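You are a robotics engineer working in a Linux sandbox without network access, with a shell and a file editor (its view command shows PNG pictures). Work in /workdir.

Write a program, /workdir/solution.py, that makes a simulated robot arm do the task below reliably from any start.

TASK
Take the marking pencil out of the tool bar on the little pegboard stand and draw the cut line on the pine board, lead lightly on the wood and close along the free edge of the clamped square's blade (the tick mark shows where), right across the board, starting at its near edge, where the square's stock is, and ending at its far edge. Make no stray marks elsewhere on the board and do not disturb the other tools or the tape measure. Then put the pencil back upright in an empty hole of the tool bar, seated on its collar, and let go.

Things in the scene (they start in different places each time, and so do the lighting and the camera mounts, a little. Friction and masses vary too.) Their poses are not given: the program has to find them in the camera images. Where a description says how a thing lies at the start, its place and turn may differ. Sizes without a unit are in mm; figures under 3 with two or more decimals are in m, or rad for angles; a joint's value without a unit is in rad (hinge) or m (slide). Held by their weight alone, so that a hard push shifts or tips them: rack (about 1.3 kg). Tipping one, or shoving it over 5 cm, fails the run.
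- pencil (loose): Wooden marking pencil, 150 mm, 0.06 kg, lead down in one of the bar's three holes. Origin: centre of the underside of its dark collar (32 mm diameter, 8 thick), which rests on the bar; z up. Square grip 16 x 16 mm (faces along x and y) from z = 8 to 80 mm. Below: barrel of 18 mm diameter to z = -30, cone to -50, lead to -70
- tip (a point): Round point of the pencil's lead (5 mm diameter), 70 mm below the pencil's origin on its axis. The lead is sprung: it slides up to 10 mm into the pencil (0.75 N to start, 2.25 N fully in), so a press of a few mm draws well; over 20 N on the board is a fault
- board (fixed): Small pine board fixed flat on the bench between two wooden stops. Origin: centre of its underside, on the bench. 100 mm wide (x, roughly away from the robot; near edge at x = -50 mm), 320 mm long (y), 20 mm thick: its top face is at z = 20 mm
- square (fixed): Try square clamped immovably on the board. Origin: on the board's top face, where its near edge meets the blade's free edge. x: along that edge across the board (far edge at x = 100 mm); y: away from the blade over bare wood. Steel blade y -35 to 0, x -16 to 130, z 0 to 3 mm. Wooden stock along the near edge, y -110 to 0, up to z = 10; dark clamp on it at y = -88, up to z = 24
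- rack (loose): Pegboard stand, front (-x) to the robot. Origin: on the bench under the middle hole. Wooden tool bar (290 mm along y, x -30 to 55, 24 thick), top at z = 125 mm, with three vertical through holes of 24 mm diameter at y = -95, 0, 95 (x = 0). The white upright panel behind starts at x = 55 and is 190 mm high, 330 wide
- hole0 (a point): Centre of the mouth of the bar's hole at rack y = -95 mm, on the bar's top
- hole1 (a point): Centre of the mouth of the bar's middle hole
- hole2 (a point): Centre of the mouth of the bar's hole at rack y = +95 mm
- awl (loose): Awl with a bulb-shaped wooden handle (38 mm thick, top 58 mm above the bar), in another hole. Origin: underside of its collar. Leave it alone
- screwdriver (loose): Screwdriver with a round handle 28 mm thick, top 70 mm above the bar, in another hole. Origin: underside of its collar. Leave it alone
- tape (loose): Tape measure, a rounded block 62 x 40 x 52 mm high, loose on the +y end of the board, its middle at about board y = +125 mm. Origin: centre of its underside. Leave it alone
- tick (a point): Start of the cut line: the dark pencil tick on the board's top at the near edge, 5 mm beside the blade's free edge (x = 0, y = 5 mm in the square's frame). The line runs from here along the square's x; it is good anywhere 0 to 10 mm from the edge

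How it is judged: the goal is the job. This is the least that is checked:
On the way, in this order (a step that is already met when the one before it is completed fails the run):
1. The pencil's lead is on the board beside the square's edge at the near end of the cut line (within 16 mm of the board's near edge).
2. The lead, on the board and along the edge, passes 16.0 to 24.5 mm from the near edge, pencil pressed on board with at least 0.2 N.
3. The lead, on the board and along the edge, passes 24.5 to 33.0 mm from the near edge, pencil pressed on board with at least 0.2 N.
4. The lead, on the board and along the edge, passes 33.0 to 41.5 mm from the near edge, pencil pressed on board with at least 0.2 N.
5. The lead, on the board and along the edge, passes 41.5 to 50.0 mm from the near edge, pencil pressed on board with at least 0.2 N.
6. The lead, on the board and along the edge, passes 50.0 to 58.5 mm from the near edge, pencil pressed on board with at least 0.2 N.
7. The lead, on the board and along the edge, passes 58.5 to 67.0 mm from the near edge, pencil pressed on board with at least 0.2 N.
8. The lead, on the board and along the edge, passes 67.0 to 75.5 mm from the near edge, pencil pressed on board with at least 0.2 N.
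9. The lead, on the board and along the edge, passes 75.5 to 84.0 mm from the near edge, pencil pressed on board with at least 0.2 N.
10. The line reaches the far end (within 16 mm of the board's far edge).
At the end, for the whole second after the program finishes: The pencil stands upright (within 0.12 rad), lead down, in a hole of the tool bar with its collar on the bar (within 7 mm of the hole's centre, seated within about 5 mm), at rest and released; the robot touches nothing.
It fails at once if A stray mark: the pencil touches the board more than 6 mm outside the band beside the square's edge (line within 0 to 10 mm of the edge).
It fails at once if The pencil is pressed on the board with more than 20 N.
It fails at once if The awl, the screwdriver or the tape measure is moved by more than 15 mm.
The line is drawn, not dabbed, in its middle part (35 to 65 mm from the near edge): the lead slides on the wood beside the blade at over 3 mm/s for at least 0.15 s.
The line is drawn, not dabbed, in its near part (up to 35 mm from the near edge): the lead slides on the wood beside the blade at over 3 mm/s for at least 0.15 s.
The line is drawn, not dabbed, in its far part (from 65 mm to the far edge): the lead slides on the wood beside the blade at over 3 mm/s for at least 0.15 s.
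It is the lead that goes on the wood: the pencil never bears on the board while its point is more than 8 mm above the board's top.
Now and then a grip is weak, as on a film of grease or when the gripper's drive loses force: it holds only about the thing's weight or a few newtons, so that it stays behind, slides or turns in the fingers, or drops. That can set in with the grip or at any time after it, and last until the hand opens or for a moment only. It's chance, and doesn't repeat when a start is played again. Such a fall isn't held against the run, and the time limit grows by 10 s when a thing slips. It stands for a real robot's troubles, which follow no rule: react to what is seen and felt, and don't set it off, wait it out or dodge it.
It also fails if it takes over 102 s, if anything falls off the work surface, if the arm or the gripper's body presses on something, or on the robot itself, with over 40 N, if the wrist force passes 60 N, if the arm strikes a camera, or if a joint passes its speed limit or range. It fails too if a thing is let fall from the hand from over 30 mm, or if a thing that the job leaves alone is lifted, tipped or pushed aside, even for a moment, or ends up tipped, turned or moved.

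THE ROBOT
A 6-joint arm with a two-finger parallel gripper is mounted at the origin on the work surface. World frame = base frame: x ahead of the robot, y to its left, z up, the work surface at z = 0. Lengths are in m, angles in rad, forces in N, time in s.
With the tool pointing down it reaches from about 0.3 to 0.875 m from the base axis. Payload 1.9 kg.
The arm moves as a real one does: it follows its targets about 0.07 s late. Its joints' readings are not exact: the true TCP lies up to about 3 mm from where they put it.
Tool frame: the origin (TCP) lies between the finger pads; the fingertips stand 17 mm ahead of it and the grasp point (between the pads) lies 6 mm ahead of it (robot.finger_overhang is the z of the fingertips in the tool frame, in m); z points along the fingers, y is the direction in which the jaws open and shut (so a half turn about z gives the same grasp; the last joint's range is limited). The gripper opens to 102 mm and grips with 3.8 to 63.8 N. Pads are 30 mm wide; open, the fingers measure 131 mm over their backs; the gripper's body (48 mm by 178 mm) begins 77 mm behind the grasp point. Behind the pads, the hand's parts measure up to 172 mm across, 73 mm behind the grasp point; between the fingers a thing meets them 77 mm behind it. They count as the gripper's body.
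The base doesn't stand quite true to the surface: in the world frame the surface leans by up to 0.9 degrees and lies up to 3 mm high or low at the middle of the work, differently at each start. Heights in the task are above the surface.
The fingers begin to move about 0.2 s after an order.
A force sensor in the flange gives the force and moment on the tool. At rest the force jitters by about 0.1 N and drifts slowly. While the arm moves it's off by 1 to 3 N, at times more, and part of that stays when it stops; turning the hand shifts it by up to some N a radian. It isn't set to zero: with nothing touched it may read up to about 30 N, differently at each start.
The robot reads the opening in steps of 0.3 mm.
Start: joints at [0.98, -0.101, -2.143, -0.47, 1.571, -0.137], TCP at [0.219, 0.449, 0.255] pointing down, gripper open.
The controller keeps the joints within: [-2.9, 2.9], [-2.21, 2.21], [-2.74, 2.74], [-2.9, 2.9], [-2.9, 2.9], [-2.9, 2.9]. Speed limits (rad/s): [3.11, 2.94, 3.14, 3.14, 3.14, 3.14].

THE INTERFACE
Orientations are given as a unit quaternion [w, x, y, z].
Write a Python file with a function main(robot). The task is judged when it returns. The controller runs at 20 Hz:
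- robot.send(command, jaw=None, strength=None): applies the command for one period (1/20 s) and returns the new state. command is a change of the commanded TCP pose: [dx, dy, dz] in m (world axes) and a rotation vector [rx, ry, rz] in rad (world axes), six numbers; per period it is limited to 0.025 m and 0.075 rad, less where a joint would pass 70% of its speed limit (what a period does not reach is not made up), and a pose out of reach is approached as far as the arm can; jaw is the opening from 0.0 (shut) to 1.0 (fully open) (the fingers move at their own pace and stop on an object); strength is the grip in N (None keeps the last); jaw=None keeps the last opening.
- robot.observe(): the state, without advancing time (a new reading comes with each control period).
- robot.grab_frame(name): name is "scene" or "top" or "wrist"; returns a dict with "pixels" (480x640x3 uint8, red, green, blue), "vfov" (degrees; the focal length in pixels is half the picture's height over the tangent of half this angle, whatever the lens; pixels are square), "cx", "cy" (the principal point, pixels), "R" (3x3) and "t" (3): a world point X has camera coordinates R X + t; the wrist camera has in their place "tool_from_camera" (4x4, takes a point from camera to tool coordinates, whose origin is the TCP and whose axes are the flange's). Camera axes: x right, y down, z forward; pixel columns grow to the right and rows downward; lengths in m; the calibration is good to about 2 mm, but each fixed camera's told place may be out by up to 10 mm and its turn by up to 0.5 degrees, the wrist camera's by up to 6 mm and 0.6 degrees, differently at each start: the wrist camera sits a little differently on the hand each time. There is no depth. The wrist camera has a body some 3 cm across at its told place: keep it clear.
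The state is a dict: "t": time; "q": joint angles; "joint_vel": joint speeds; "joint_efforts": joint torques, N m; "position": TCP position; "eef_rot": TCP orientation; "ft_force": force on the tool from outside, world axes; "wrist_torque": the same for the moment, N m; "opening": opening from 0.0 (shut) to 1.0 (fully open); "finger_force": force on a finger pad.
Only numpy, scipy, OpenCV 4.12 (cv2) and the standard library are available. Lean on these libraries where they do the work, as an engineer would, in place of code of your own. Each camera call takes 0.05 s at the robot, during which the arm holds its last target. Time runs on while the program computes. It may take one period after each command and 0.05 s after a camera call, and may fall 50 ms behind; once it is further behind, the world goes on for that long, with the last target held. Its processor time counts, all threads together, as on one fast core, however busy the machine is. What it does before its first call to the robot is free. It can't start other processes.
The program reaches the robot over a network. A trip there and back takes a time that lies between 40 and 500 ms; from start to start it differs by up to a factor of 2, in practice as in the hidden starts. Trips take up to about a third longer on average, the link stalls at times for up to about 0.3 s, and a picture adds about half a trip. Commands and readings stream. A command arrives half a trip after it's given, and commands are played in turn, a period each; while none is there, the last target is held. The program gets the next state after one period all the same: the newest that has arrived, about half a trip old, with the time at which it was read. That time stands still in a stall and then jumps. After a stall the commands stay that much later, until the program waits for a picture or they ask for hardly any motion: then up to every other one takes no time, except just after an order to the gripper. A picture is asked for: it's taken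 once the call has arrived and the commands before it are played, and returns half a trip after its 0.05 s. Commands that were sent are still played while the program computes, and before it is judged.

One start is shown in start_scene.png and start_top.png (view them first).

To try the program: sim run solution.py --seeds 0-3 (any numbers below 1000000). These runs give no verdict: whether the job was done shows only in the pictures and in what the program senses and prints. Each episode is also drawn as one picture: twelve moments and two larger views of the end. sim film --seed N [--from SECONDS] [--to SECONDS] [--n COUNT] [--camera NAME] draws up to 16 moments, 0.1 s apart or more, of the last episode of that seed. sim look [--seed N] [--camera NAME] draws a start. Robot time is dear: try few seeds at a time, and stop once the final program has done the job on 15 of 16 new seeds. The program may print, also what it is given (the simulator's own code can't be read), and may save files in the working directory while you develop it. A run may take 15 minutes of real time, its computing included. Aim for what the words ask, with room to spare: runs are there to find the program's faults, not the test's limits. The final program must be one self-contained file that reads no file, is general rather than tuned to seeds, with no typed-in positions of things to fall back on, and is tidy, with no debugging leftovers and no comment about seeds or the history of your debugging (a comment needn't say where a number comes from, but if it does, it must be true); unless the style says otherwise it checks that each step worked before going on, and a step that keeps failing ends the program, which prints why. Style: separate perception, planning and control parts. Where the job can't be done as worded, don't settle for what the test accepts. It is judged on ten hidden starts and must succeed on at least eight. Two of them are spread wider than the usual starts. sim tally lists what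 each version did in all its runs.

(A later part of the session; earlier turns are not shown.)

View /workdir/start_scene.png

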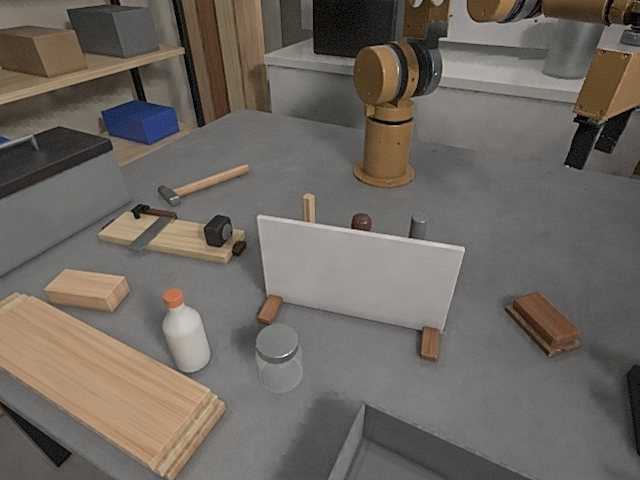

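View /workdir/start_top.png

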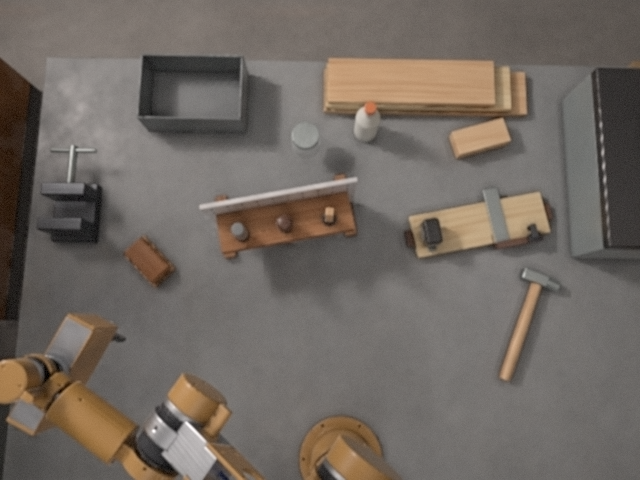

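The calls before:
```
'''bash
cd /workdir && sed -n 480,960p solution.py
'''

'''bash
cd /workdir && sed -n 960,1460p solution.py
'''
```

```text
            if len(edges.points):
                results.append(best_shift(picture, T, edges, radius, step))
        if results:
            found = inverse(camera) @ max(results, key=lambda result: result[0])[1]
            ray = found[:3, 3] - inverse(camera)[:3, 3]
            self.expect(name, shifted(found, ray * (start[2, 3] - found[2, 3]) / ray[2]))

    def add(self, name, picture, reaches=(8, 4, 2), needed=0.4):
        """Take in one more picture of a thing; False, and no change, if too few edges agree."""
        T = self.camera_from_world(picture) @ self[name]
        spread = np.array(self.SPREAD[name])
        x, covariance, agreement = fit_edges(picture, self.visible_model(name, picture),
                                             lambda x: T @ nudge(x), spread, reaches)
        if agreement < needed:
            return False
        if name in ("pencil", "fallen"):
            covariance[5, 5] += 0.03 ** 2    # the grip's rounded corners blur its turn
        tool = inverse(self[name]) @ picture.tool
        R = tool[:3, :3]
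        lever = np.block([[R, np.cross(tool[:3, 3], R.T).T], [np.zeros((3, 3)), R]]) * self.ARM_ERROR
        whiten = inverse(np.linalg.cholesky(covariance + lever @ lever.T))
        self.sightings.append((name, picture.tool, picture.told_mount @ T @ nudge(x), whiten))
        self.adjust()
        return True

    def search_fallen(self, picture, ground):
        """Find the pencil lying, or propped up, with its collar over a point on the ground."""
        camera, model, results = self.camera_from_world(picture), self.visible_model("fallen", picture), []
        for slope in np.radians([0, 30, 55, -20]):
            self.expect("fallen", lying_pose(ground + (COLLAR_RADIUS + 0.06 * abs(np.sin(slope))) * UP, 0, slope))
            self.align("fallen", picture, np.arange(0, 360, 4), 33, 3)
            rough = self["fallen"]
            for end_for_end in (0, 180):
                self.expect("fallen", rough)
                self.align("fallen", picture, end_for_end + np.arange(-5, 6), 15, 1)
                T = camera @ self["fallen"]
                x, _, agreement = fit_edges(picture, model, lambda x: T @ nudge(x), self.SPREAD["fallen"], (6, 4, 3, 2))
                results.append((agreement, self["fallen"] @ nudge(x)))
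            agreement, best = max(results, key=lambda result: result[0])
            if agreement > 0.7:
                break
        self.expect("fallen", best)
        return self.add("fallen", picture, (3, 2))

    def sight_hole(self, picture, centre, held):
        """The empty hole's pose as this one picture has it, free of the arm's own errors."""
        rack = self.camera_from_world(picture) @ self["rack"]
        pencil = self.camera_from_tool(picture) @ held
        hidden = hand_mask(picture, self.camera_from_tool(picture), 6)
        for solid in (GRIP, COLLAR, BARREL, LEAD):
            hidden |= picture.silhouette(pencil, solid, 3)

        def model(picture, T):
            rim = outline(picture, T, rings((12, 0)) + centre, ANY, 1.5)
            return seen_past(hidden, picture, T, join(rim, bar_edges(picture, T)))

        start = best_shift(picture, rack, model(picture, rack), 20, 1)[1] @ pose(centre)
        x, _, agreement = fit_edges(picture, model, lambda x: start @ nudge(x) @ pose(-centre),
                                    [0.003, 0.003, 0.0015, 0.004, 0.004, 0.01], (4, 3, 2))
        return inverse(self.camera_from_world(picture)) @ (start @ nudge(x) if agreement > 0.45 else rack @ pose(centre))

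    def add_fingers(self, picture):
        """Tie the camera's mount to where it sees the fingertips, once a picture shows both well."""
        if self.mount_known:
            return
        T = self.camera_from_tool(picture)
        T = best_shift(picture, T, fingertip_edges(picture, T), 24, 1)[1]
        x, covariance, agreement = fit_edges(picture, fingertip_edges, lambda x: T @ nudge(x),
                                             self.SPREAD["mount"], (4, 2))
        if agreement > 0.8:
            self.mount_known = True
            whiten = inverse(np.linalg.cholesky(covariance + np.diag(self.FINGER_ERROR ** 2)))
            self.sightings.append(("fingers", np.eye(4), picture.told_mount @ T @ nudge(x), whiten))
            self.adjust()

    def adjust(self):
        names = ["mount"] + sorted({sighting[0] for sighting in self.sightings} - {"fingers"})
        spread = np.concatenate([self.SPREAD[name] for name in names])

        def residuals(x):
            self.correction.update(zip(names, (x * spread).reshape(-1, 6)))
            poses = {name: self[name] for name in names} | {"fingers": np.eye(4)}
            gaps = [(whiten, inverse(tool @ poses["mount"] @ seen) @ poses[name])
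                    for name, tool, seen, whiten in self.sightings]
            return np.concatenate([whiten @ np.r_[gap[:3, 3], small_turn(gap)] for whiten, gap in gaps] + [x])

        start = np.concatenate([self.correction[name] for name in names]) / spread
        residuals(least_squares(residuals, start, ftol=1e-4).x)


def slipped(held, x):
    """The pencil's pose in the hand after a shift (x[:3]) and a turn (x[3:5]) between the pads."""
    return pose(GRASP_POINT * UP + x[:3], (x[3], x[4], 0)) @ pose(-GRASP_POINT * UP) @ held


def track_held(picture, camera_from_tool, held, press, in_hole):
    """The pencil's pose in the hand, starting from its last known one; None if it is not seen."""
    hand = hand_mask(picture, camera_from_tool, 2)

    def model(picture, T):
        return held_pencil_edges(picture, T, hand, press, in_hole)

    def refine(start):
        x, _, agreement = fit_edges(picture, model, lambda x: camera_from_tool @ slipped(start, x),
                                    (0.001, 0.001, 0.002, 0.012, 0.02), (4, 3, 2))
        return agreement, slipped(start, x)

    agreement, found = refine(held)
    candidates, slides = [], np.arange(-25, 50) * MM
    most = 3 if in_hole or agreement > 0.6 else 30
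    for turn in np.radians(np.arange(-most, most + 1)):
        start = slipped(held, np.array([0, 0, 0, 0, turn]))
        T = camera_from_tool @ start
        edges = model(picture, T)
        scores = contrast(picture, picture.project(T, edges.points - slides[:, None, None] * UP), edges)
        candidates.append((scores.max() - 0.2 * abs(turn), start @ pose(-slides[scores.argmax()] * UP)))
    candidates.sort(key=lambda candidate: -candidate[0])
    agreement, found = max([(agreement + 0.05, found)] + [refine(start) for _, start in candidates[:3]],
                           key=lambda result: result[0])
    return found if agreement > 0.35 else None


def rank_holes(picture, camera_from_rack):
    """The holes, the one most like holding the pencil's pale grip first."""
    heights = np.arange(60, 80, 2)[:, None] * MM * UP
    _, g, b = np.median(picture.sample(picture.project(camera_from_rack, HOLES[:, None] + heights)), axis=1).T
    return np.argsort(-g * np.clip((g - b) / (g + b), 0, 0.08))


def seen_on_plane(camera, point, plane):
    """Where the line of sight through a point meets a frame's z = 0, in that frame."""
    eye, point = apply(inverse(plane), [camera[:3, 3], point])
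    return eye + (point - eye) * eye[2] / (eye[2] - point[2])


def contact_height(samples, expected):
    """Height near expected where (height, upward force) samples show the spring's preload; else None."""
    if len(set(samples)) < 10:
        return None
    heights, forces = np.array(sorted(set(samples))).T
    steps = np.correlate(forces, np.repeat([0.25, -0.25], 4))
    places = (heights[3:-4] + heights[4:-3]) / 2
    best = np.argmax(steps - 0.015 * ((places - expected) / MM) ** 2)
    return places[best] if steps[best] > 0.45 else None


# ---------------------------------------------------------------- control

def coordinates(T):
    """Position, lean and yaw of a tool pose; the yaw is counted so that it never winds up the wrist."""
    lean = swing(-UP, T[:3, 2])
    facing = azimuth(T[:3, 3])
    return np.r_[T[:3, 3], lean[:2], facing + wrap(yaw_of(pose(rotvec=-lean) @ T) - facing)]


def from_coordinates(c):
    return pose(c[:3], (c[3], c[4], 0)) @ hand_down((0, 0, 0), c[5])


class Arm:
    """Streams smooth moves to the robot and keeps track of the commanded pose."""

    PERIOD = 0.05
    YAW_RATE, LEAN_RATE = 1.4, 0.8

    def __init__(self, robot):
        self.robot = robot
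        self.state = robot.observe()
        self.target = tool_pose(self.state)
        self.carrying = False
        self.trace = []

    @property
    def gap(self):
        return self.state["opening"] * JAW_SPAN

    def step(self, T, **grip):
        command = np.r_[T[:3, 3] - self.target[:3, 3], rotvec_of(T @ inverse(self.target))]
        self.target = T
        self.state = self.robot.send(command, **grip)
        self.trace.append(self.state)

    def check_load(self):
        if self.carrying and self.gap < 8 * MM:
            self.carrying = False
            raise Dropped()

    def wait(self, seconds):
        for _ in range(round(seconds / self.PERIOD)):
            self.step(self.target)

    def settle(self, tolerance=2 * MM):
        """Wait until the arm rests at its target; False if it does not get there."""
        for _ in range(30):
            self.step(self.target)
            actual = tool_pose(self.state)
            if (np.linalg.norm(actual[:3, 3] - self.target[:3, 3]) < tolerance
                    and np.linalg.norm(rotvec_of(inverse(actual) @ self.target)) < 0.01
                    and abs(self.state["joint_vel"]).max() < 0.02):
                return True
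        return False

    def move(self, *goals, speed=0.35, accel=0.8, guard=None):
        """Move through the goals, rounding the corners; False if stopped by a force over guard N."""
        here, force = coordinates(self.target), self.state["ft_force"]
        legs = np.diff([here] + [coordinates(goal) for goal in goals], axis=0)
        lengths = np.linalg.norm(legs[:, :3], axis=1)
        turning = np.hypot(np.linalg.norm(legs[:, 3:5], axis=1) / self.LEAN_RATE, legs[:, 5] / self.YAW_RATE)
        times = np.maximum(np.maximum(lengths / speed, turning), 0.1)
        ramp = max((np.pi / 2 * lengths / times / accel).max(), (0.45 * turning / times).max(), 0.1)
        if ramp > times.sum():
            stretch = np.sqrt(ramp / times.sum())
            times, ramp = times * stretch, ramp / stretch
        counts = np.ceil(times / self.PERIOD).astype(int)
        pulse = np.sin(np.linspace(0, np.pi, int(np.ceil(ramp / self.PERIOD)) + 2)[1:-1])
        increments = np.repeat(legs / counts[:, None], counts, axis=0)
        self.trace = []
        for c in here + np.cumsum([np.convolve(column, pulse / pulse.sum()) for column in increments.T], axis=1).T:
            self.step(from_coordinates(c))
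            if guard and np.linalg.norm(self.state["ft_force"] - force) > guard:
                self.move(tool_pose(self.state), speed=0.1)
                return False
        return True

    def travel(self, *goals, **limits):
        """Move through free space and come to rest at the last goal."""
        self.move(*goals, **limits)
        for _ in range(2):
            if self.settle():
                return self.check_load()
            self.target = tool_pose(self.state)    # the controller has cut the move short
            self.move(goals[-1], speed=0.1)
        raise Failure("the arm does not get to where it is sent")

    def jaws(self, gap, strength=None):
        self.step(self.target, jaw=gap / JAW_SPAN, strength=strength)

    def await_jaws(self, least, most):
        """Wait for the fingers to stop with a gap in the given range; False if they do not."""
        steady = 0
        for _ in range(30):
            before = self.gap
            self.step(self.target)
            steady = steady + 1 if least < self.gap < most and abs(self.gap - before) < 0.4 * MM else 0
            if steady == 3:
                return True
        return False

    def picture(self, camera="wrist"):
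        frame = self.robot.grab_frame(camera)
        self.state = self.robot.observe()
        self.check_load()
        return Picture(frame, self.state)


# ---------------------------------------------------------------- planning

GRASP_HEIGHT = 40 * MM      # of the pads' middle above the pencil's origin
GRIP_FORCE = 40.0
SLANTED_GRIP_FORCE = 14.0   # lets a pencil picked off the bench yield to the hole's rim
LIGHT_GRIP_FORCE = 5.0
OPEN_GAP = 36 * MM
STAND_OFF = 65 * MM         # from a grasp, for a last look
LINE_START, LINE_END, LINE_OFFSET = 2.5 * MM, 98.5 * MM, 5 * MM    # in the square's frame
PRESS = 4.5 * MM            # of the lead's 10 mm of travel
SAFE_HEIGHT = 0.32          # of the TCP: the hand clears everything


def arm_joints(tool):
    """Centres of the wrist's two pitch-link ends; None if the pose is near a limit of the arm.

    The link lengths were fitted to the arm's own joint and pose readings.
    """
    shoulder, upper, fore, offset, link, hand = 0.287, 0.3561, 0.3591, 0.0683, 0.2112, 0.223
    wrist = apply(tool, -hand * UP)
    heading = azimuth(wrist) - np.arcsin(min(offset / np.hypot(*wrist[:2]), 1))
    out, side = (pose(rotvec=heading * UP)[:3, i] for i in (0, 1))
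    along = np.cross(tool[:3, 2], side)
    if np.linalg.norm(along) < 0.45:
        return None
    along /= np.linalg.norm(along)
    joint = wrist - link * along
    r, z = joint @ out, joint[2] - shoulder
    span = np.hypot(r, z)
    if r < 0.1 or not 0.17 < span < 0.99 * (upper + fore):
        return None
    elbow = np.arccos((span ** 2 - upper ** 2 - fore ** 2) / (2 * upper * fore))
    lift = np.arctan2(r, z) - np.arctan2(fore * np.sin(elbow), upper + fore * np.cos(elbow))
    pitch = np.arctan2(along @ out, along[2]) - lift - elbow
    twist = np.arccos(np.clip(tool[:3, 0] @ along, -1, 1))
    return None if abs(lift) > 2.0 or abs(pitch) > 2.45 or twist > 2.7 else np.array([wrist, joint])


class Workspace:
    """The known obstacles as boxes, for choosing among hand poses."""

    FINGERTIPS = box((-15, 15), (-28, -18, 18, 28), (17,))
    HAND = np.vstack([FINGERTIPS,
                      box((-15, 15), (-46, 46), (-30, -50)),
                      box((-24, 0, 24), np.linspace(-89, 89, 9), (-71, -95, -130, -170)),
                      box((65, 105), (-40, 0), (-134, -174))])
    LINK_RADIUS = 55 * MM

    def __init__(self, rack, board, square, hole):
        self.bench = board
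        boxes = [(rack, (-31, -155, 0), (65, 155, 125)),       # bar and its posts
                 (rack, (55, -165, 0), (65, 165, 190)),        # panel
                 (rack, (-50, -155, 0), (125, -120, 15)),      # feet
                 (rack, (-50, 120, 0), (125, 155, 15)),
                 (board, (-50, -175, 0), (50, 175, 20)),       # board and its stops
                 (board, (-45, 92, 0), (45, 158, 74)),         # tape measure
                 (square, (-18, -110, -20), (0, 0, 10)),       # stock
                 (square, (-22, -100, -20), (25, -76, 24)),    # clamp
                 (np.eye(4), (-70, -70, 0), (70, 70, 300))]    # the robot's own base
        boxes += [(rack @ pose(centre), (-19, -19, 0), (19, 19, 71))    # the other tools
                  for index, centre in enumerate(HOLES) if index != hole]
        frames, lows, highs = map(np.array, zip(*boxes))
        self.into_boxes, self.lows, self.highs = inverse(frames), lows[:, None] * MM, highs[:, None] * MM

    def ground(self, point):
        """The point of the bench, or of the board, under a point."""
        x, y, _ = apply(inverse(self.bench), point)
        on_board = abs(x) < BOARD_WIDTH / 2 and abs(y) < 0.16
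        return apply(self.bench, (x, y, (BOARD_TOP + 2 * MM) * on_board))

    def distance(self, points):
        """How far each point is from the nearest box (negative inside)."""
        local = (np.c_[points, np.ones(len(points))] @ self.into_boxes.transpose(0, 2, 1))[..., :3]
        outside = np.maximum(self.lows - local, local - self.highs)
        return (np.linalg.norm(np.maximum(outside, 0), axis=2) + np.minimum(outside.max(2), 0)).min(0)

    def clearance(self, *tools):
        """The least room around the hand and wrist at the poses; -inf if one is out of reach."""
        least = np.inf
        for tool in tools:
            joints = arm_joints(tool)
            if joints is None:
                return -np.inf
            links, hand = np.linspace(*joints, 4), apply(tool, self.HAND)
            gaps = self.distance(np.vstack([links, hand]))
            least = min(least, gaps[4:].min(), hand[len(self.FINGERTIPS):, 2].min(),
                        min(gaps[:4].min(), links[:, 2].min()) - self.LINK_RADIUS)
        return least


def backed_off(tool, distance):
    return tool @ pose(-distance * UP)


def upright_hand(held, frame, yaw):
    """Tool pose that stands the held pencil upright on a frame's origin, with the hand towards yaw."""
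    tool = hand_down((0, 0, 0), yaw)
    tool = pose(rotvec=swing((tool @ held)[:3, 2], frame[:3, 2])) @ tool
    return shifted(tool, frame[:3, 3] - (tool @ held)[:3, 3])


def plan_pickup(space, pencil, rack_yaw):
    """Grasp of the standing pencil across two of its faces, with the jaws clear of the panel."""
    def merit(tool):
        return min(space.clearance(tool), 5 * MM) - MM * abs(wrap(yaw_of(tool) - rack_yaw))

    point = apply(pencil, (GRASP_HEIGHT + GRASP_POINT) * UP)
    grasp = max((hand_down(point, yaw_of(pencil) + k * np.pi / 2) for k in range(4)), key=merit)
    if space.clearance(grasp) < 0:
        raise Failure("there is no room to grasp the pencil in its hole")
    return grasp


def plan_seating(space, held, hole):
    """The hand's yaw for putting the held pencil into the hole; None if no yaw has room."""
    options = []
    for turn in np.radians(np.arange(-165, 166, 15)):
        tool = upright_hand(held, hole, yaw_of(hole) + turn)
        room = space.clearance(tool, shifted(tool, 0.12 * UP), backed_off(tool, STAND_OFF))
        options.append((min(room, 10 * MM) - MM * abs(turn), room, yaw_of(hole) + turn))
    _, room, yaw = max(options)
    return yaw if room > 3 * MM else None


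def lying_grasp(space, lean, roll, flip, along, pencil):
    """Grasp across the lying pencil at a place along it, with the hand leaning towards its top end."""
    point = apply(pencil, along * UP)
    tool = hand_down(point, heading_of(pencil)) @ pose(rotvec=(roll, 0, 0)) @ pose(rotvec=(0, lean, 0))
    tool = backed_off(tool @ pose(rotvec=np.pi * flip * UP), GRASP_POINT)
    ground = space.ground(point)[2]
    floor = np.clip(apply(pencil, COLLAR)[:, 2].min(), ground - 2 * MM, ground + 7 * MM)
    return shifted(tool, max(floor + 4 * MM - apply(tool, Workspace.FINGERTIPS)[:, 2].min(), 0) * UP)


def held_between_pads(tool, pencil):
    """The pencil's pose in the hand once the pads have centred it and squared it up."""
    held = inverse(tool) @ pencil
    axis = held[:3, 2] * [1, 0, 1] / np.hypot(held[0, 2], held[2, 2])
    across = np.array([0.0, -1.0, 0.0])
    held[:3, :3] = np.c_[np.cross(across, axis), across, axis]
    held[1, 3] = 0
    return held


def plan_righting(space, pencil, hole):
    """A way to grasp the lying pencil so slanted that the arm can stand it in the hole; None if none.

    A way to grasp is a function from the pencil's pose to the hand's.
    """
    for slant in np.radians([40, 35, 45, 50]):
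        way = partial(lying_grasp, space, max(np.arccos(pencil[2, 2]) - slant, 0), 0, False, 50 * MM)
        tool = way(pencil)
        if (space.clearance(tool, backed_off(tool, STAND_OFF), shifted(tool, 0.1 * UP)) > 4 * MM
                and plan_seating(space, held_between_pads(tool, pencil), hole) is not None):
            return way
    return None


def plan_relaying(space, pencil, hole, is_bare):
    """A steep way to grasp the lying pencil, and a pose from which it can be righted; None if none."""
    def fits(way, pencil, room):
        tool = way(pencil)
        return space.clearance(tool, backed_off(tool, STAND_OFF)) > room

    tilts = sorted(product(np.radians([0, 20, -20, 40, -40]), np.radians([0, 12, -12, 24, -24, 35, -35])),
                   key=lambda tilt: np.hypot(*tilt))
    ways = [partial(lying_grasp, space, lean, roll, flip, along * MM)
            for (lean, roll), along, flip in product(tilts, (30, 60, -20), (False, True))]
    ways = [way for way in ways if fits(way, pencil, 4 * MM)][:12]
    spots = [space.ground((r * np.cos(a), r * np.sin(a), 0))
             for r in (0.38, 0.42, 0.34) for a in np.arange(-0.9, 0.91, 0.15)]
    spots.sort(key=lambda spot: np.linalg.norm(spot[:2] - pencil[:2, 3]))
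    footprint = box((-30, 0, 30), (0,), np.arange(-90, 101, 10))
    for spot in spots:
        headings = azimuth(spot) + np.radians([90, -90, 110, -110])
        for heading in sorted(headings, key=lambda heading: abs(wrap(heading - heading_of(pencil)))):
            laid = lying_pose(spot + COLLAR_RADIUS * UP, heading)
            points = apply(laid, footprint)
            if space.distance(points).min() > 10 * MM and is_bare(points):
                way = next((way for way in ways if fits(way, laid, 8 * MM)), None)
                if way is not None and plan_righting(space, laid, hole) is not None:
                    return way, laid
    return None


def plan_route(space, start, goal, held=None):
    """Waypoints to a goal, as low as leaves room for the hand and for the pencil it may hold."""
    def room(*path):
        legs = zip(path, path[1:])
        tools = [from_coordinates(c) for a, b in legs for c in np.linspace(coordinates(a), coordinates(b), 12)]
        least = space.clearance(*tools)
        if held is not None:
            axis = np.vstack([apply(tool @ held, box((0,), (0,), (-70, -35, 0, 40, 80))) for tool in tools])
            least = min(least, space.distance(axis).min() - COLLAR_RADIUS)
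        return least

    def climb(T, height):
        """From a pose up to a height, first stepping out from under anything in the way."""
        rise = max(height - T[2, 3], 0) * UP
        paths = [[T, shifted(T, rise)]]
        if rise.any() and room(*paths[0]) < 8 * MM:
            asides = [shifted(T, 0.05 * pose(rotvec=a * UP)[:3, 0]) for a in np.arange(8) * np.pi / 4]
            paths += [[T, aside, shifted(aside, rise)] for aside in asides]
            return max(paths, key=lambda path: room(*path))
        return paths[0]

    change = coordinates(goal) - coordinates(start)
    if np.linalg.norm(change[:3]) < 0.06 and abs(change[3:]).max() < 0.25:
        return [goal]
    for height in (0.13, 0.2, SAFE_HEIGHT):
        up, down = climb(start, height), climb(goal, height)[::-1]
        if room(up[-1], down[0]) > 15 * MM:
            return up[1:] + down
    upright = [hand_down(T[:3, 3], coordinates(T)[5]) for T in (up[-1], down[0])]
    return up[1:] + upright + down


def viewpoint(point, height, yaw, ahead):
    """Hand pose that has a point ahead of the fingers, on the camera's side."""
    return hand_down((point[0], point[1], height), yaw) @ pose((-ahead, 0, 0))


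def within_reach(point, least):
    """The point, moved outwards if it is nearer than least to the base's axis."""
    return np.r_[point[:2] * max(1, least / np.hypot(*point[:2])), point[2]]
```

```text


def taut(points):
    """The waypoints, running from the robot's left to its right, less those that bulge away from it."""
    kept = []
    for point in points:
        while len(kept) > 1 and np.cross(kept[-1] - kept[-2], point - kept[-1])[2] < 0:
            kept.pop()
        kept.append(point)
    return kept


class Job:
    """The steps of the job, each checked before the next."""

    def __init__(self, robot):
        self.arm = Arm(robot)
        self.home = self.arm.target
        self.survey = Survey()
        self.overview = self.space = self.hole_index = None
        self.gripped = self.held = None    # pencil in the hand: as last seated there, and as last seen
        self.held_in_sight = self.weak_grip = False
        self.line_reached = LINE_START
        self.line_drawn = False

    @property
    def hole(self):
        return self.survey["rack"] @ pose(HOLES[self.hole_index])

    def look(self, *path):
        self.arm.travel(*path)
        picture = self.arm.picture()
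        self.survey.add_fingers(picture)
        return picture

    def run(self):
        self.survey_scene()
        for _ in range(3):
            try:
                if not self.line_drawn:
                    self.take_pencil()
                    self.carry_to_board()
                    self.rule_line()
                    self.carry_to_rack()
                    self.put_back()
                if self.find_standing_pencil():
                    return
                print("The pencil is not in its hole.")
            except Dropped:
                print("The pencil has dropped from the hand.")
            self.recover_pencil()
        if not (self.line_drawn and self.find_standing_pencil()):
            raise Failure("the pencil keeps getting lost")

    # Finding things

    def survey_scene(self):
        survey = self.survey
        self.overview = Overview(self.arm.picture("top"))
        rack, (board, square) = self.overview.rack(), self.overview.board_and_square()
        survey.expect("rack", rack)
        survey.expect("square", square)
        survey.add_fingers(self.arm.picture())

        picture = self.look(viewpoint(rack[:3, 3], 0.28, yaw_of(rack), 0.02))
        self.identify("rack", picture)
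        hole_order = rank_holes(picture, survey.camera_from_world(picture) @ survey["rack"])

        # Two views, a board's width apart, give the board's height and the line's direction.
        view = viewpoint(apply(square, (0.09, 0, 0)), 0.19, self.drawing_yaw(), 0.03)
        self.identify("square", self.look(shifted(view, 0.08 * UP), view))
        view = viewpoint(apply(survey["square"], (0.005, 0, 0)), 0.17, self.drawing_yaw(), 0.02)
        if not survey.add("square", self.look(view)):
            raise Failure("the views of the square do not agree")
        if not survey.mount_known:
            raise Failure("the wrist camera cannot be calibrated on the fingertips")
        board = survey["square"] @ inverse(square) @ board

        for self.hole_index in hole_order:
            if self.find_standing_pencil():
                self.space = Workspace(survey["rack"], board, survey["square"], self.hole_index)
                return
        raise Failure("the pencil is in none of the holes")

    def identify(self, name, picture):
        """Survey a thing anew from a close picture and its rough pose."""
        rough = self.survey[name]
        for turns, radius in (((-2, 0, 2), 30), ((-6, -4, -2, 0, 2, 4, 6), 50)):
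            self.survey.expect(name, rough)
            self.survey.align(name, picture, turns, radius, 2)
            if self.survey.add(name, picture, needed=0.5):
                return
            picture = self.arm.picture()
        raise Failure(f"the {name} is not where it is expected")

    def find_standing_pencil(self):
        """Look straight down on the hole; True if the pencil stands in it."""
        view = viewpoint(self.hole[:3, 3], 0.26, yaw_of(self.hole), 0.085) @ pose((0, 0.02, 0))
        here = self.arm.target
        rise = [shifted(here, (0.27 - here[2, 3]) * UP)] if here[2, 3] < 0.235 else []
        picture = self.look(*rise, view)
        if not self.survey.add("rack", picture, (4, 2)):
            self.identify("rack", picture)
        self.survey.expect("pencil", self.hole)
        self.survey.align("pencil", picture, np.arange(-45, 45, 5), 9, 1)
        return (self.survey.add("pencil", picture, (3, 2), needed=0.5)
                and np.linalg.norm(self.survey["pencil"][:2, 3] - self.hole[:2, 3]) < 6 * MM)

    # Holding the pencil

    def grip_is_firm(self):
        firm = self.arm.state["finger_force"] > 0.7 * GRIP_FORCE
        if not firm:
            print("The gripper has lost force.")
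        return firm

    def reach_in(self, grasp, standing):
        """Bring the open jaws to a grasp, creeping when near the bench; False if something is in the way."""
        arm = self.arm
        if not arm.move(grasp if standing else backed_off(grasp, 8 * MM), speed=0.08, accel=0.3, guard=8):
            return False
        if not standing:
            arm.settle()
            if not arm.move(grasp, speed=0.008, accel=0.2, guard=5):
                arm.move(shifted(arm.target, 2 * MM * UP), speed=0.02)
        arm.settle(MM)
        return True

    def take_hold(self, grasp, pencil, standing):
        """Go in, close on the pencil and lift it a little, renewing a weak grip; False if that fails."""
        arm = self.arm
        for _ in range(6):
            if not self.reach_in(grasp, standing):
                break
            arm.jaws(0, GRIP_FORCE)
            # A lying pencil may be caught across the corners of its grip.
            if not arm.await_jaws(13 * MM, (19 if standing else 24) * MM):
                break
            self.gripped = self.held = held_between_pads(tool_pose(arm.state), pencil)
            arm.carrying, self.weak_grip = True, False
            if self.grip_is_firm():
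                arm.travel(shifted(arm.target, 15 * MM * UP), speed=0.1, accel=0.4)
                self.check_grip()
                if not self.weak_grip or (not standing and self.grip_is_firm()):
                    return True
                risen = np.clip((arm.target @ self.held)[2, 3] - pencil[2, 3] - MM, 0, 15 * MM)
                arm.move(shifted(arm.target, -risen * UP), speed=0.04, accel=0.3, guard=6)
            self.open_jaws()
        self.release()
        return False

    def open_jaws(self):
        self.arm.carrying = False
        self.arm.jaws(OPEN_GAP)
        if not self.arm.await_jaws(OPEN_GAP - 4 * MM, JAW_SPAN):
            raise Failure("the gripper does not open")

    def release(self):
        self.open_jaws()
        self.arm.travel(backed_off(self.arm.target, STAND_OFF), speed=0.15)

    def check_grip(self, press=0.0):
        """See how the pencil sits in the hand, and note any sign of a weak grip; gives the picture."""
        picture = self.arm.picture()
        point = apply(self.pencil_in(self.hole), TIP)
        in_hole = point[2] < 0 and np.hypot(*point[:2]) < 12 * MM
        held = track_held(picture, self.survey.camera_from_tool(picture), self.gripped, press, in_hole)
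        self.held_in_sight = held is not None
        if self.held_in_sight:
            self.held = held
            change = apply(inverse(self.gripped) @ held, TIP) - TIP
            if abs(change[2]) > 4.5 * MM or np.hypot(*change[:2]) > 6 * MM:
                print(f"The pencil has slipped: its point moved {np.linalg.norm(change) / MM:.0f} mm.")
                self.gripped, self.weak_grip = held, True
        if not self.grip_is_firm():
            self.weak_grip = True
        return picture

    def pencil_in(self, frame):
        return inverse(frame) @ self.arm.target @ self.held

    # At the rack

    def take_pencil(self):
        arm, survey = self.arm, self.survey
        for _ in range(4):
            grasp = plan_pickup(self.space, survey["pencil"], yaw_of(self.hole))
            arm.jaws(OPEN_GAP, GRIP_FORCE)
            survey.add("pencil", self.look(backed_off(grasp, STAND_OFF)), (4, 2))
            grasp = plan_pickup(self.space, survey["pencil"], yaw_of(grasp))
            survey.forget("pencil")
            if self.take_hold(grasp, survey["pencil"], standing=True):
                self.move_collar(95 * MM, speed=0.12, accel=0.4)
                arm.settle()
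                self.check_grip()
                if not self.weak_grip:
                    return
                self.put_back()
            if not self.find_standing_pencil():
                raise Dropped()
        raise Failure("the pencil cannot be lifted out of its hole")

    def seating_yaw(self):
        yaw = plan_seating(self.space, self.held, self.hole)
        if yaw is None:
            raise Failure("there is no room to put the pencil back")
        return yaw

    def over_hole(self, yaw, height):
        """Hand pose with the collar at a height above the pencil's hole."""
        return upright_hand(self.held, self.hole @ pose(height * UP), yaw)

    def move_collar(self, height, **limits):
        """Move the collar to a height above the bar, straight along the hole's axis."""
        drop = self.pencil_in(self.hole)[2, 3] - height
        return self.arm.move(shifted(self.arm.target, -drop * self.hole[:3, 2]), **limits)

    def put_back(self):
        """Lower the pencil into the hole below it, seat it and let go."""
        arm = self.arm
        yaw = coordinates(arm.target)[5]
        slanted = abs(self.held[2, 2]) < np.cos(0.25)
        for _ in range(3):
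            if self.pencil_in(self.hole)[2, 3] > 70 * MM:
                arm.travel(self.over_hole(yaw, 90 * MM), speed=0.12, accel=0.4)
                picture = self.check_grip()
                hole = self.survey.sight_hole(picture, HOLES[self.hole_index], self.held)
                if self.pencil_in(hole)[2, 3] > 70 * MM:
                    arm.move(upright_hand(self.held, hole @ pose(78 * MM * UP), yaw), speed=0.05, accel=0.3)
            if slanted:
                arm.jaws(0, SLANTED_GRIP_FORCE)
            if self.move_collar(14 * MM, speed=0.03 if slanted else 0.05, accel=0.3, guard=7):
                # Held lightly, the pencil gives way in the fingers once its collar meets the bar.
                arm.jaws(0, LIGHT_GRIP_FORCE)
                self.move_collar(-MM, speed=0.02, accel=0.2, guard=6)
                return self.release()
            arm.jaws(0, GRIP_FORCE)
            arm.wait(0.3)
            self.check_grip()
            if self.pencil_in(self.hole)[2, 3] < 10 * MM:
                return self.release()
            self.move_collar(100 * MM, speed=0.08)
            arm.settle()
            self.check_grip()
        raise Failure("the pencil does not go into its hole")

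    # Between rack and board

    def rack_to_board(self):
        """Hand poses that carry the pencil over bare bench, in front of the tools and the tape."""
        rack, square = self.survey["rack"], self.survey["square"]
        points = taut([apply(rack, HOLES[self.hole_index] + (-0.12, 0, 0.1)), apply(rack, (-0.12, -0.16, 0.2)),
                       apply(self.space.bench, (-0.12, 0.15, 0.18)), apply(square, (-0.05, 0, 0.15))])
        walked = np.r_[0, np.cumsum(np.linalg.norm(np.diff(points, axis=0), axis=1))]
        yaws = np.interp(walked, [0, walked[-1] + 0.05], [yaw_of(rack), self.drawing_yaw()])
        return [upright_hand(self.held, pose(within_reach(point, 0.32)), yaw) for point, yaw in zip(points, yaws)]

    def carry_to_board(self):
        self.arm.travel(*self.rack_to_board(), self.on_line(self.line_reached, 0.05), speed=0.3, accel=0.7)
        self.check_grip()

    def carry_to_rack(self):
        self.arm.travel(self.on_line(LINE_END - 0.02, 0.07), *self.rack_to_board()[::-1],
                        self.over_hole(self.seating_yaw(), 0.105), speed=0.3, accel=0.7)
        self.check_grip()

    # At the board

    def drawing_yaw(self):
        """Jaws along the line, so that the lead's drag cannot turn the pencil between the pads."""
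        return yaw_of(self.survey["square"]) - np.pi / 2

    def on_line(self, x, height, y=LINE_OFFSET):
        """Hand pose with the unpressed point at a place in the square's frame."""
        return upright_hand(self.held, self.survey["square"] @ pose((x, y, height) - TIP), self.drawing_yaw())

    def tip_place(self):
        return apply(self.pencil_in(self.survey["square"]), TIP)

    def raise_by(self, distance, **limits):
        return self.arm.move(shifted(self.arm.target, distance * self.survey["square"][:3, 2]), **limits)

    def feel_along(self, distance):
        """Creep up or down; gives samples of the point's height over the board and the upward force."""
        start = self.tip_place()[2]
        self.raise_by(distance, speed=0.005, accel=0.2, guard=6)
        self.arm.settle()
        from_world = inverse(self.survey["square"])
        samples = [(apply(from_world @ tool_pose(state) @ self.held, TIP)[2], state["ft_force"][2])
                   for state in self.arm.trace]
        return [sample for sample in samples if abs(sample[0] - start) > 0.3 * MM]

    def touch_down(self):
        """Press the lead on the line where drawing is to go on; False if the board is not felt."""
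        arm = self.arm
        arm.travel(self.on_line(self.line_reached, 12 * MM), speed=0.1, accel=0.3)
        self.survey.add("square", self.check_grip(), (4, 2))
        if self.weak_grip:
            return False
        arm.move(self.on_line(self.line_reached, 5 * MM), speed=0.03, accel=0.2)
        arm.settle(MM)
        samples = []
        for depth in (9.5 * MM, 2 * MM):
            samples += self.feel_along(-depth)
            contact = contact_height(samples, 0.0)
            if contact is not None:
                self.raise_by(min(contact, 2 * MM) - PRESS - self.tip_place()[2], speed=0.01, accel=0.2)
                return True
        print("The board was not felt where it should be.")
        return False

    def stroke(self):
        """Draw the pressed lead along the blade, steering by sight; False if it has to break off."""
        arm = self.arm
        stops = [x for x in np.linspace(LINE_START, LINE_END, 5) if x > self.line_reached - MM]
        for x, next_x in zip(stops, stops[1:] + [None]):
            arm.settle()
            picture = self.check_grip(PRESS)
            self.survey.add("square", picture, (4, 2))
            square = self.survey["square"]
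            seen = seen_on_plane(inverse(self.survey.camera_from_world(picture)),
                                 apply(picture.tool @ self.held, TIP + PRESS * UP), square)
            if self.weak_grip or np.hypot(seen[0] - x, seen[1] - LINE_OFFSET) > 4 * MM:
                return False
            if next_x is None:
                return True
            self.line_reached = x
            step = square[:3, :3] @ (next_x - seen[0], LINE_OFFSET - seen[1], 0)
            if not arm.move(shifted(arm.target, step), speed=0.025, accel=0.15, guard=6):
                return False

    def lead_is_pressed(self):
        """Ease off and feel for the spring letting go; if in doubt, feel again on the way back down."""
        expected = self.tip_place()[2] + PRESS
        return any(contact_height(self.feel_along(sign * (PRESS + 3.5 * MM)), expected) is not None
                   for sign in (1, -1))

    def regrip(self):
        """Stand the pencil on the line and take hold of it anew."""
        arm = self.arm
        x, y, z = self.tip_place()
        upright = self.pencil_in(self.survey["square"])[2, 2] > np.cos(0.06)
        if z < 2.5 * MM and not (upright and 0 < x < BOARD_WIDTH and 2 * MM < y < 10 * MM):
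            return
        arm.move(self.on_line(np.clip(x, 5 * MM, BOARD_WIDTH - 5 * MM), z), speed=0.04, accel=0.3)
        print("Taking a new grip with the pencil standing on the line.")
        self.raise_by(-1.5 * MM - z, speed=0.03, accel=0.2, guard=5)
        arm.settle(MM)
        arm.jaws(22 * MM, GRIP_FORCE)
        arm.wait(0.05)
        arm.jaws(0, GRIP_FORCE)
        arm.wait(0.5)
        self.check_grip()
        self.gripped = self.held

    def lift_off(self):
        """Raise the point clear of the board, with a new grip if the old one is weak."""
        for _ in range(6):
            if self.weak_grip:
                self.regrip()
            self.weak_grip = False
            self.raise_by(max(10 * MM - self.tip_place()[2], 0), speed=0.04, accel=0.2)
            self.arm.settle()
            self.check_grip()
            if not self.weak_grip:
                return
        raise Failure("the pencil keeps slipping in the fingers")

    def rule_line(self):
        for _ in range(6):
            if self.touch_down() and self.stroke():
                self.line_drawn = self.lead_is_pressed()
                self.line_reached = LINE_START
            self.lift_off()
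            if self.line_drawn:
                return
            print(f"Going on with the line from {self.line_reached / MM:.0f} mm.")
        raise Failure("the line cannot be drawn")

    # After a fall

    def recover_pencil(self):
        """Get a dropped pencil back into its hole."""
        arm = self.arm
        self.survey.forget("pencil")
        for _ in range(3):
            arm.jaws(OPEN_GAP, GRIP_FORCE)
            if np.linalg.norm(arm.target[:2, 3] - self.hole[:2, 3]) < 0.03 and self.find_standing_pencil():
                return
            arm.travel(*self.route(self.home), speed=0.45, accel=1.2)
            arm.jaws(JAW_SPAN)
            spot = self.overview.new_dark_spot(arm.picture("top"), self.hole)
            try:
                if spot is not None:
                    self.right_pencil(spot)
                if self.find_standing_pencil():
                    return
            except Dropped:
                print("The pencil has dropped again.")
        raise Failure("the dropped pencil cannot be recovered")

    def route(self, goal):
        return plan_route(self.space, self.arm.target, goal, self.held if self.arm.carrying else None)

    def find_fallen_pencil(self, spot):
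        """Survey the pencil lying near a spot; False if it is not seen."""
        survey, ground = self.survey, self.space.ground(spot)
        survey.forget("fallen")
        view = viewpoint(ground, 0.18, azimuth(ground), 0.04)
        view[:3, 3] = within_reach(view[:3, 3], 0.34)
        while self.space.clearance(view) < 30 * MM and view[2, 3] < SAFE_HEIGHT:
            view = shifted(view, 25 * MM * UP)
        if not survey.search_fallen(self.look(*self.route(view)), ground):
            return False
        if abs(survey["fallen"][2, 2]) > 0.2 or survey["fallen"][2, 3] > ground[2] + 25 * MM:    # propped up
            survey.add("fallen", self.look(shifted(view, 0.07 * view[:3, 0])), needed=0.3)
        return True

    def pick_fallen(self, way):
        """Take a last look at the fallen pencil and pick it up; False if that fails."""
        survey = self.survey
        self.arm.jaws(OPEN_GAP)
        picture = self.look(*self.route(backed_off(way(survey["fallen"]), STAND_OFF)))
        seen = survey.add("fallen", picture, (8, 4, 2), needed=0.5)
        if not seen:
            survey.align("fallen", picture, np.arange(-14, 15, 2), 36, 2)
            seen = survey.add("fallen", picture, (6, 4, 2), needed=0.45)
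        survey.forget("fallen")
        grasp = way(survey["fallen"])
        if not seen or self.space.clearance(grasp) < 0:
            return False
        self.arm.move(backed_off(grasp, 40 * MM), speed=0.1, accel=0.5)
        return self.take_hold(grasp, survey["fallen"], standing=False)

    def relay_pencil(self):
        """Lay the fallen pencil where it can be righted; False if it is not picked up."""
        arm, survey = self.arm, self.survey
        plan = plan_relaying(self.space, survey["fallen"], self.hole, self.overview.bare_bench)
        if plan is None:
            raise Failure("the dropped pencil lies where the hand cannot take it")
        way, laid = plan
        if not self.pick_fallen(way):
            return False
        release = way(laid)
        low_end = apply(release @ self.held, np.vstack([COLLAR, GRIP, LEAD]))[:, 2].min()
        release = shifted(release, (max(laid[2, 3] - COLLAR_RADIUS - low_end, 0) + 4 * MM) * UP)
        arm.travel(*self.route(shifted(release, 15 * MM * UP)))
        arm.move(release, speed=0.025, accel=0.2, guard=5)
        self.release()
        survey.expect("fallen", laid)
        return True

    def right_pencil(self, spot):
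        """Pick up the pencil lying near a spot and stand it in its hole."""
        found = self.find_fallen_pencil(spot)
        for _ in range(4):
            if not found:
                return
            way = plan_righting(self.space, self.survey["fallen"], self.hole)
            if way is None:
                if self.relay_pencil():
                    continue
            elif self.pick_fallen(way):
                if self.held_in_sight:
                    self.arm.travel(*self.route(self.over_hole(self.seating_yaw(), 0.11)))
                    self.check_grip()
                    return self.put_back()
                self.arm.move(shifted(self.arm.target, -12 * MM * UP), speed=0.02, guard=5)
                self.release()
            found = self.find_fallen_pencil(self.survey["fallen"][:3, 3])


def main(robot):
    job = Job(robot)
    try:
        job.run()
        print("Done: the line is drawn and the pencil is back in its hole.")
    except Failure as failure:
        print(f"Stopped: {failure}.")
```

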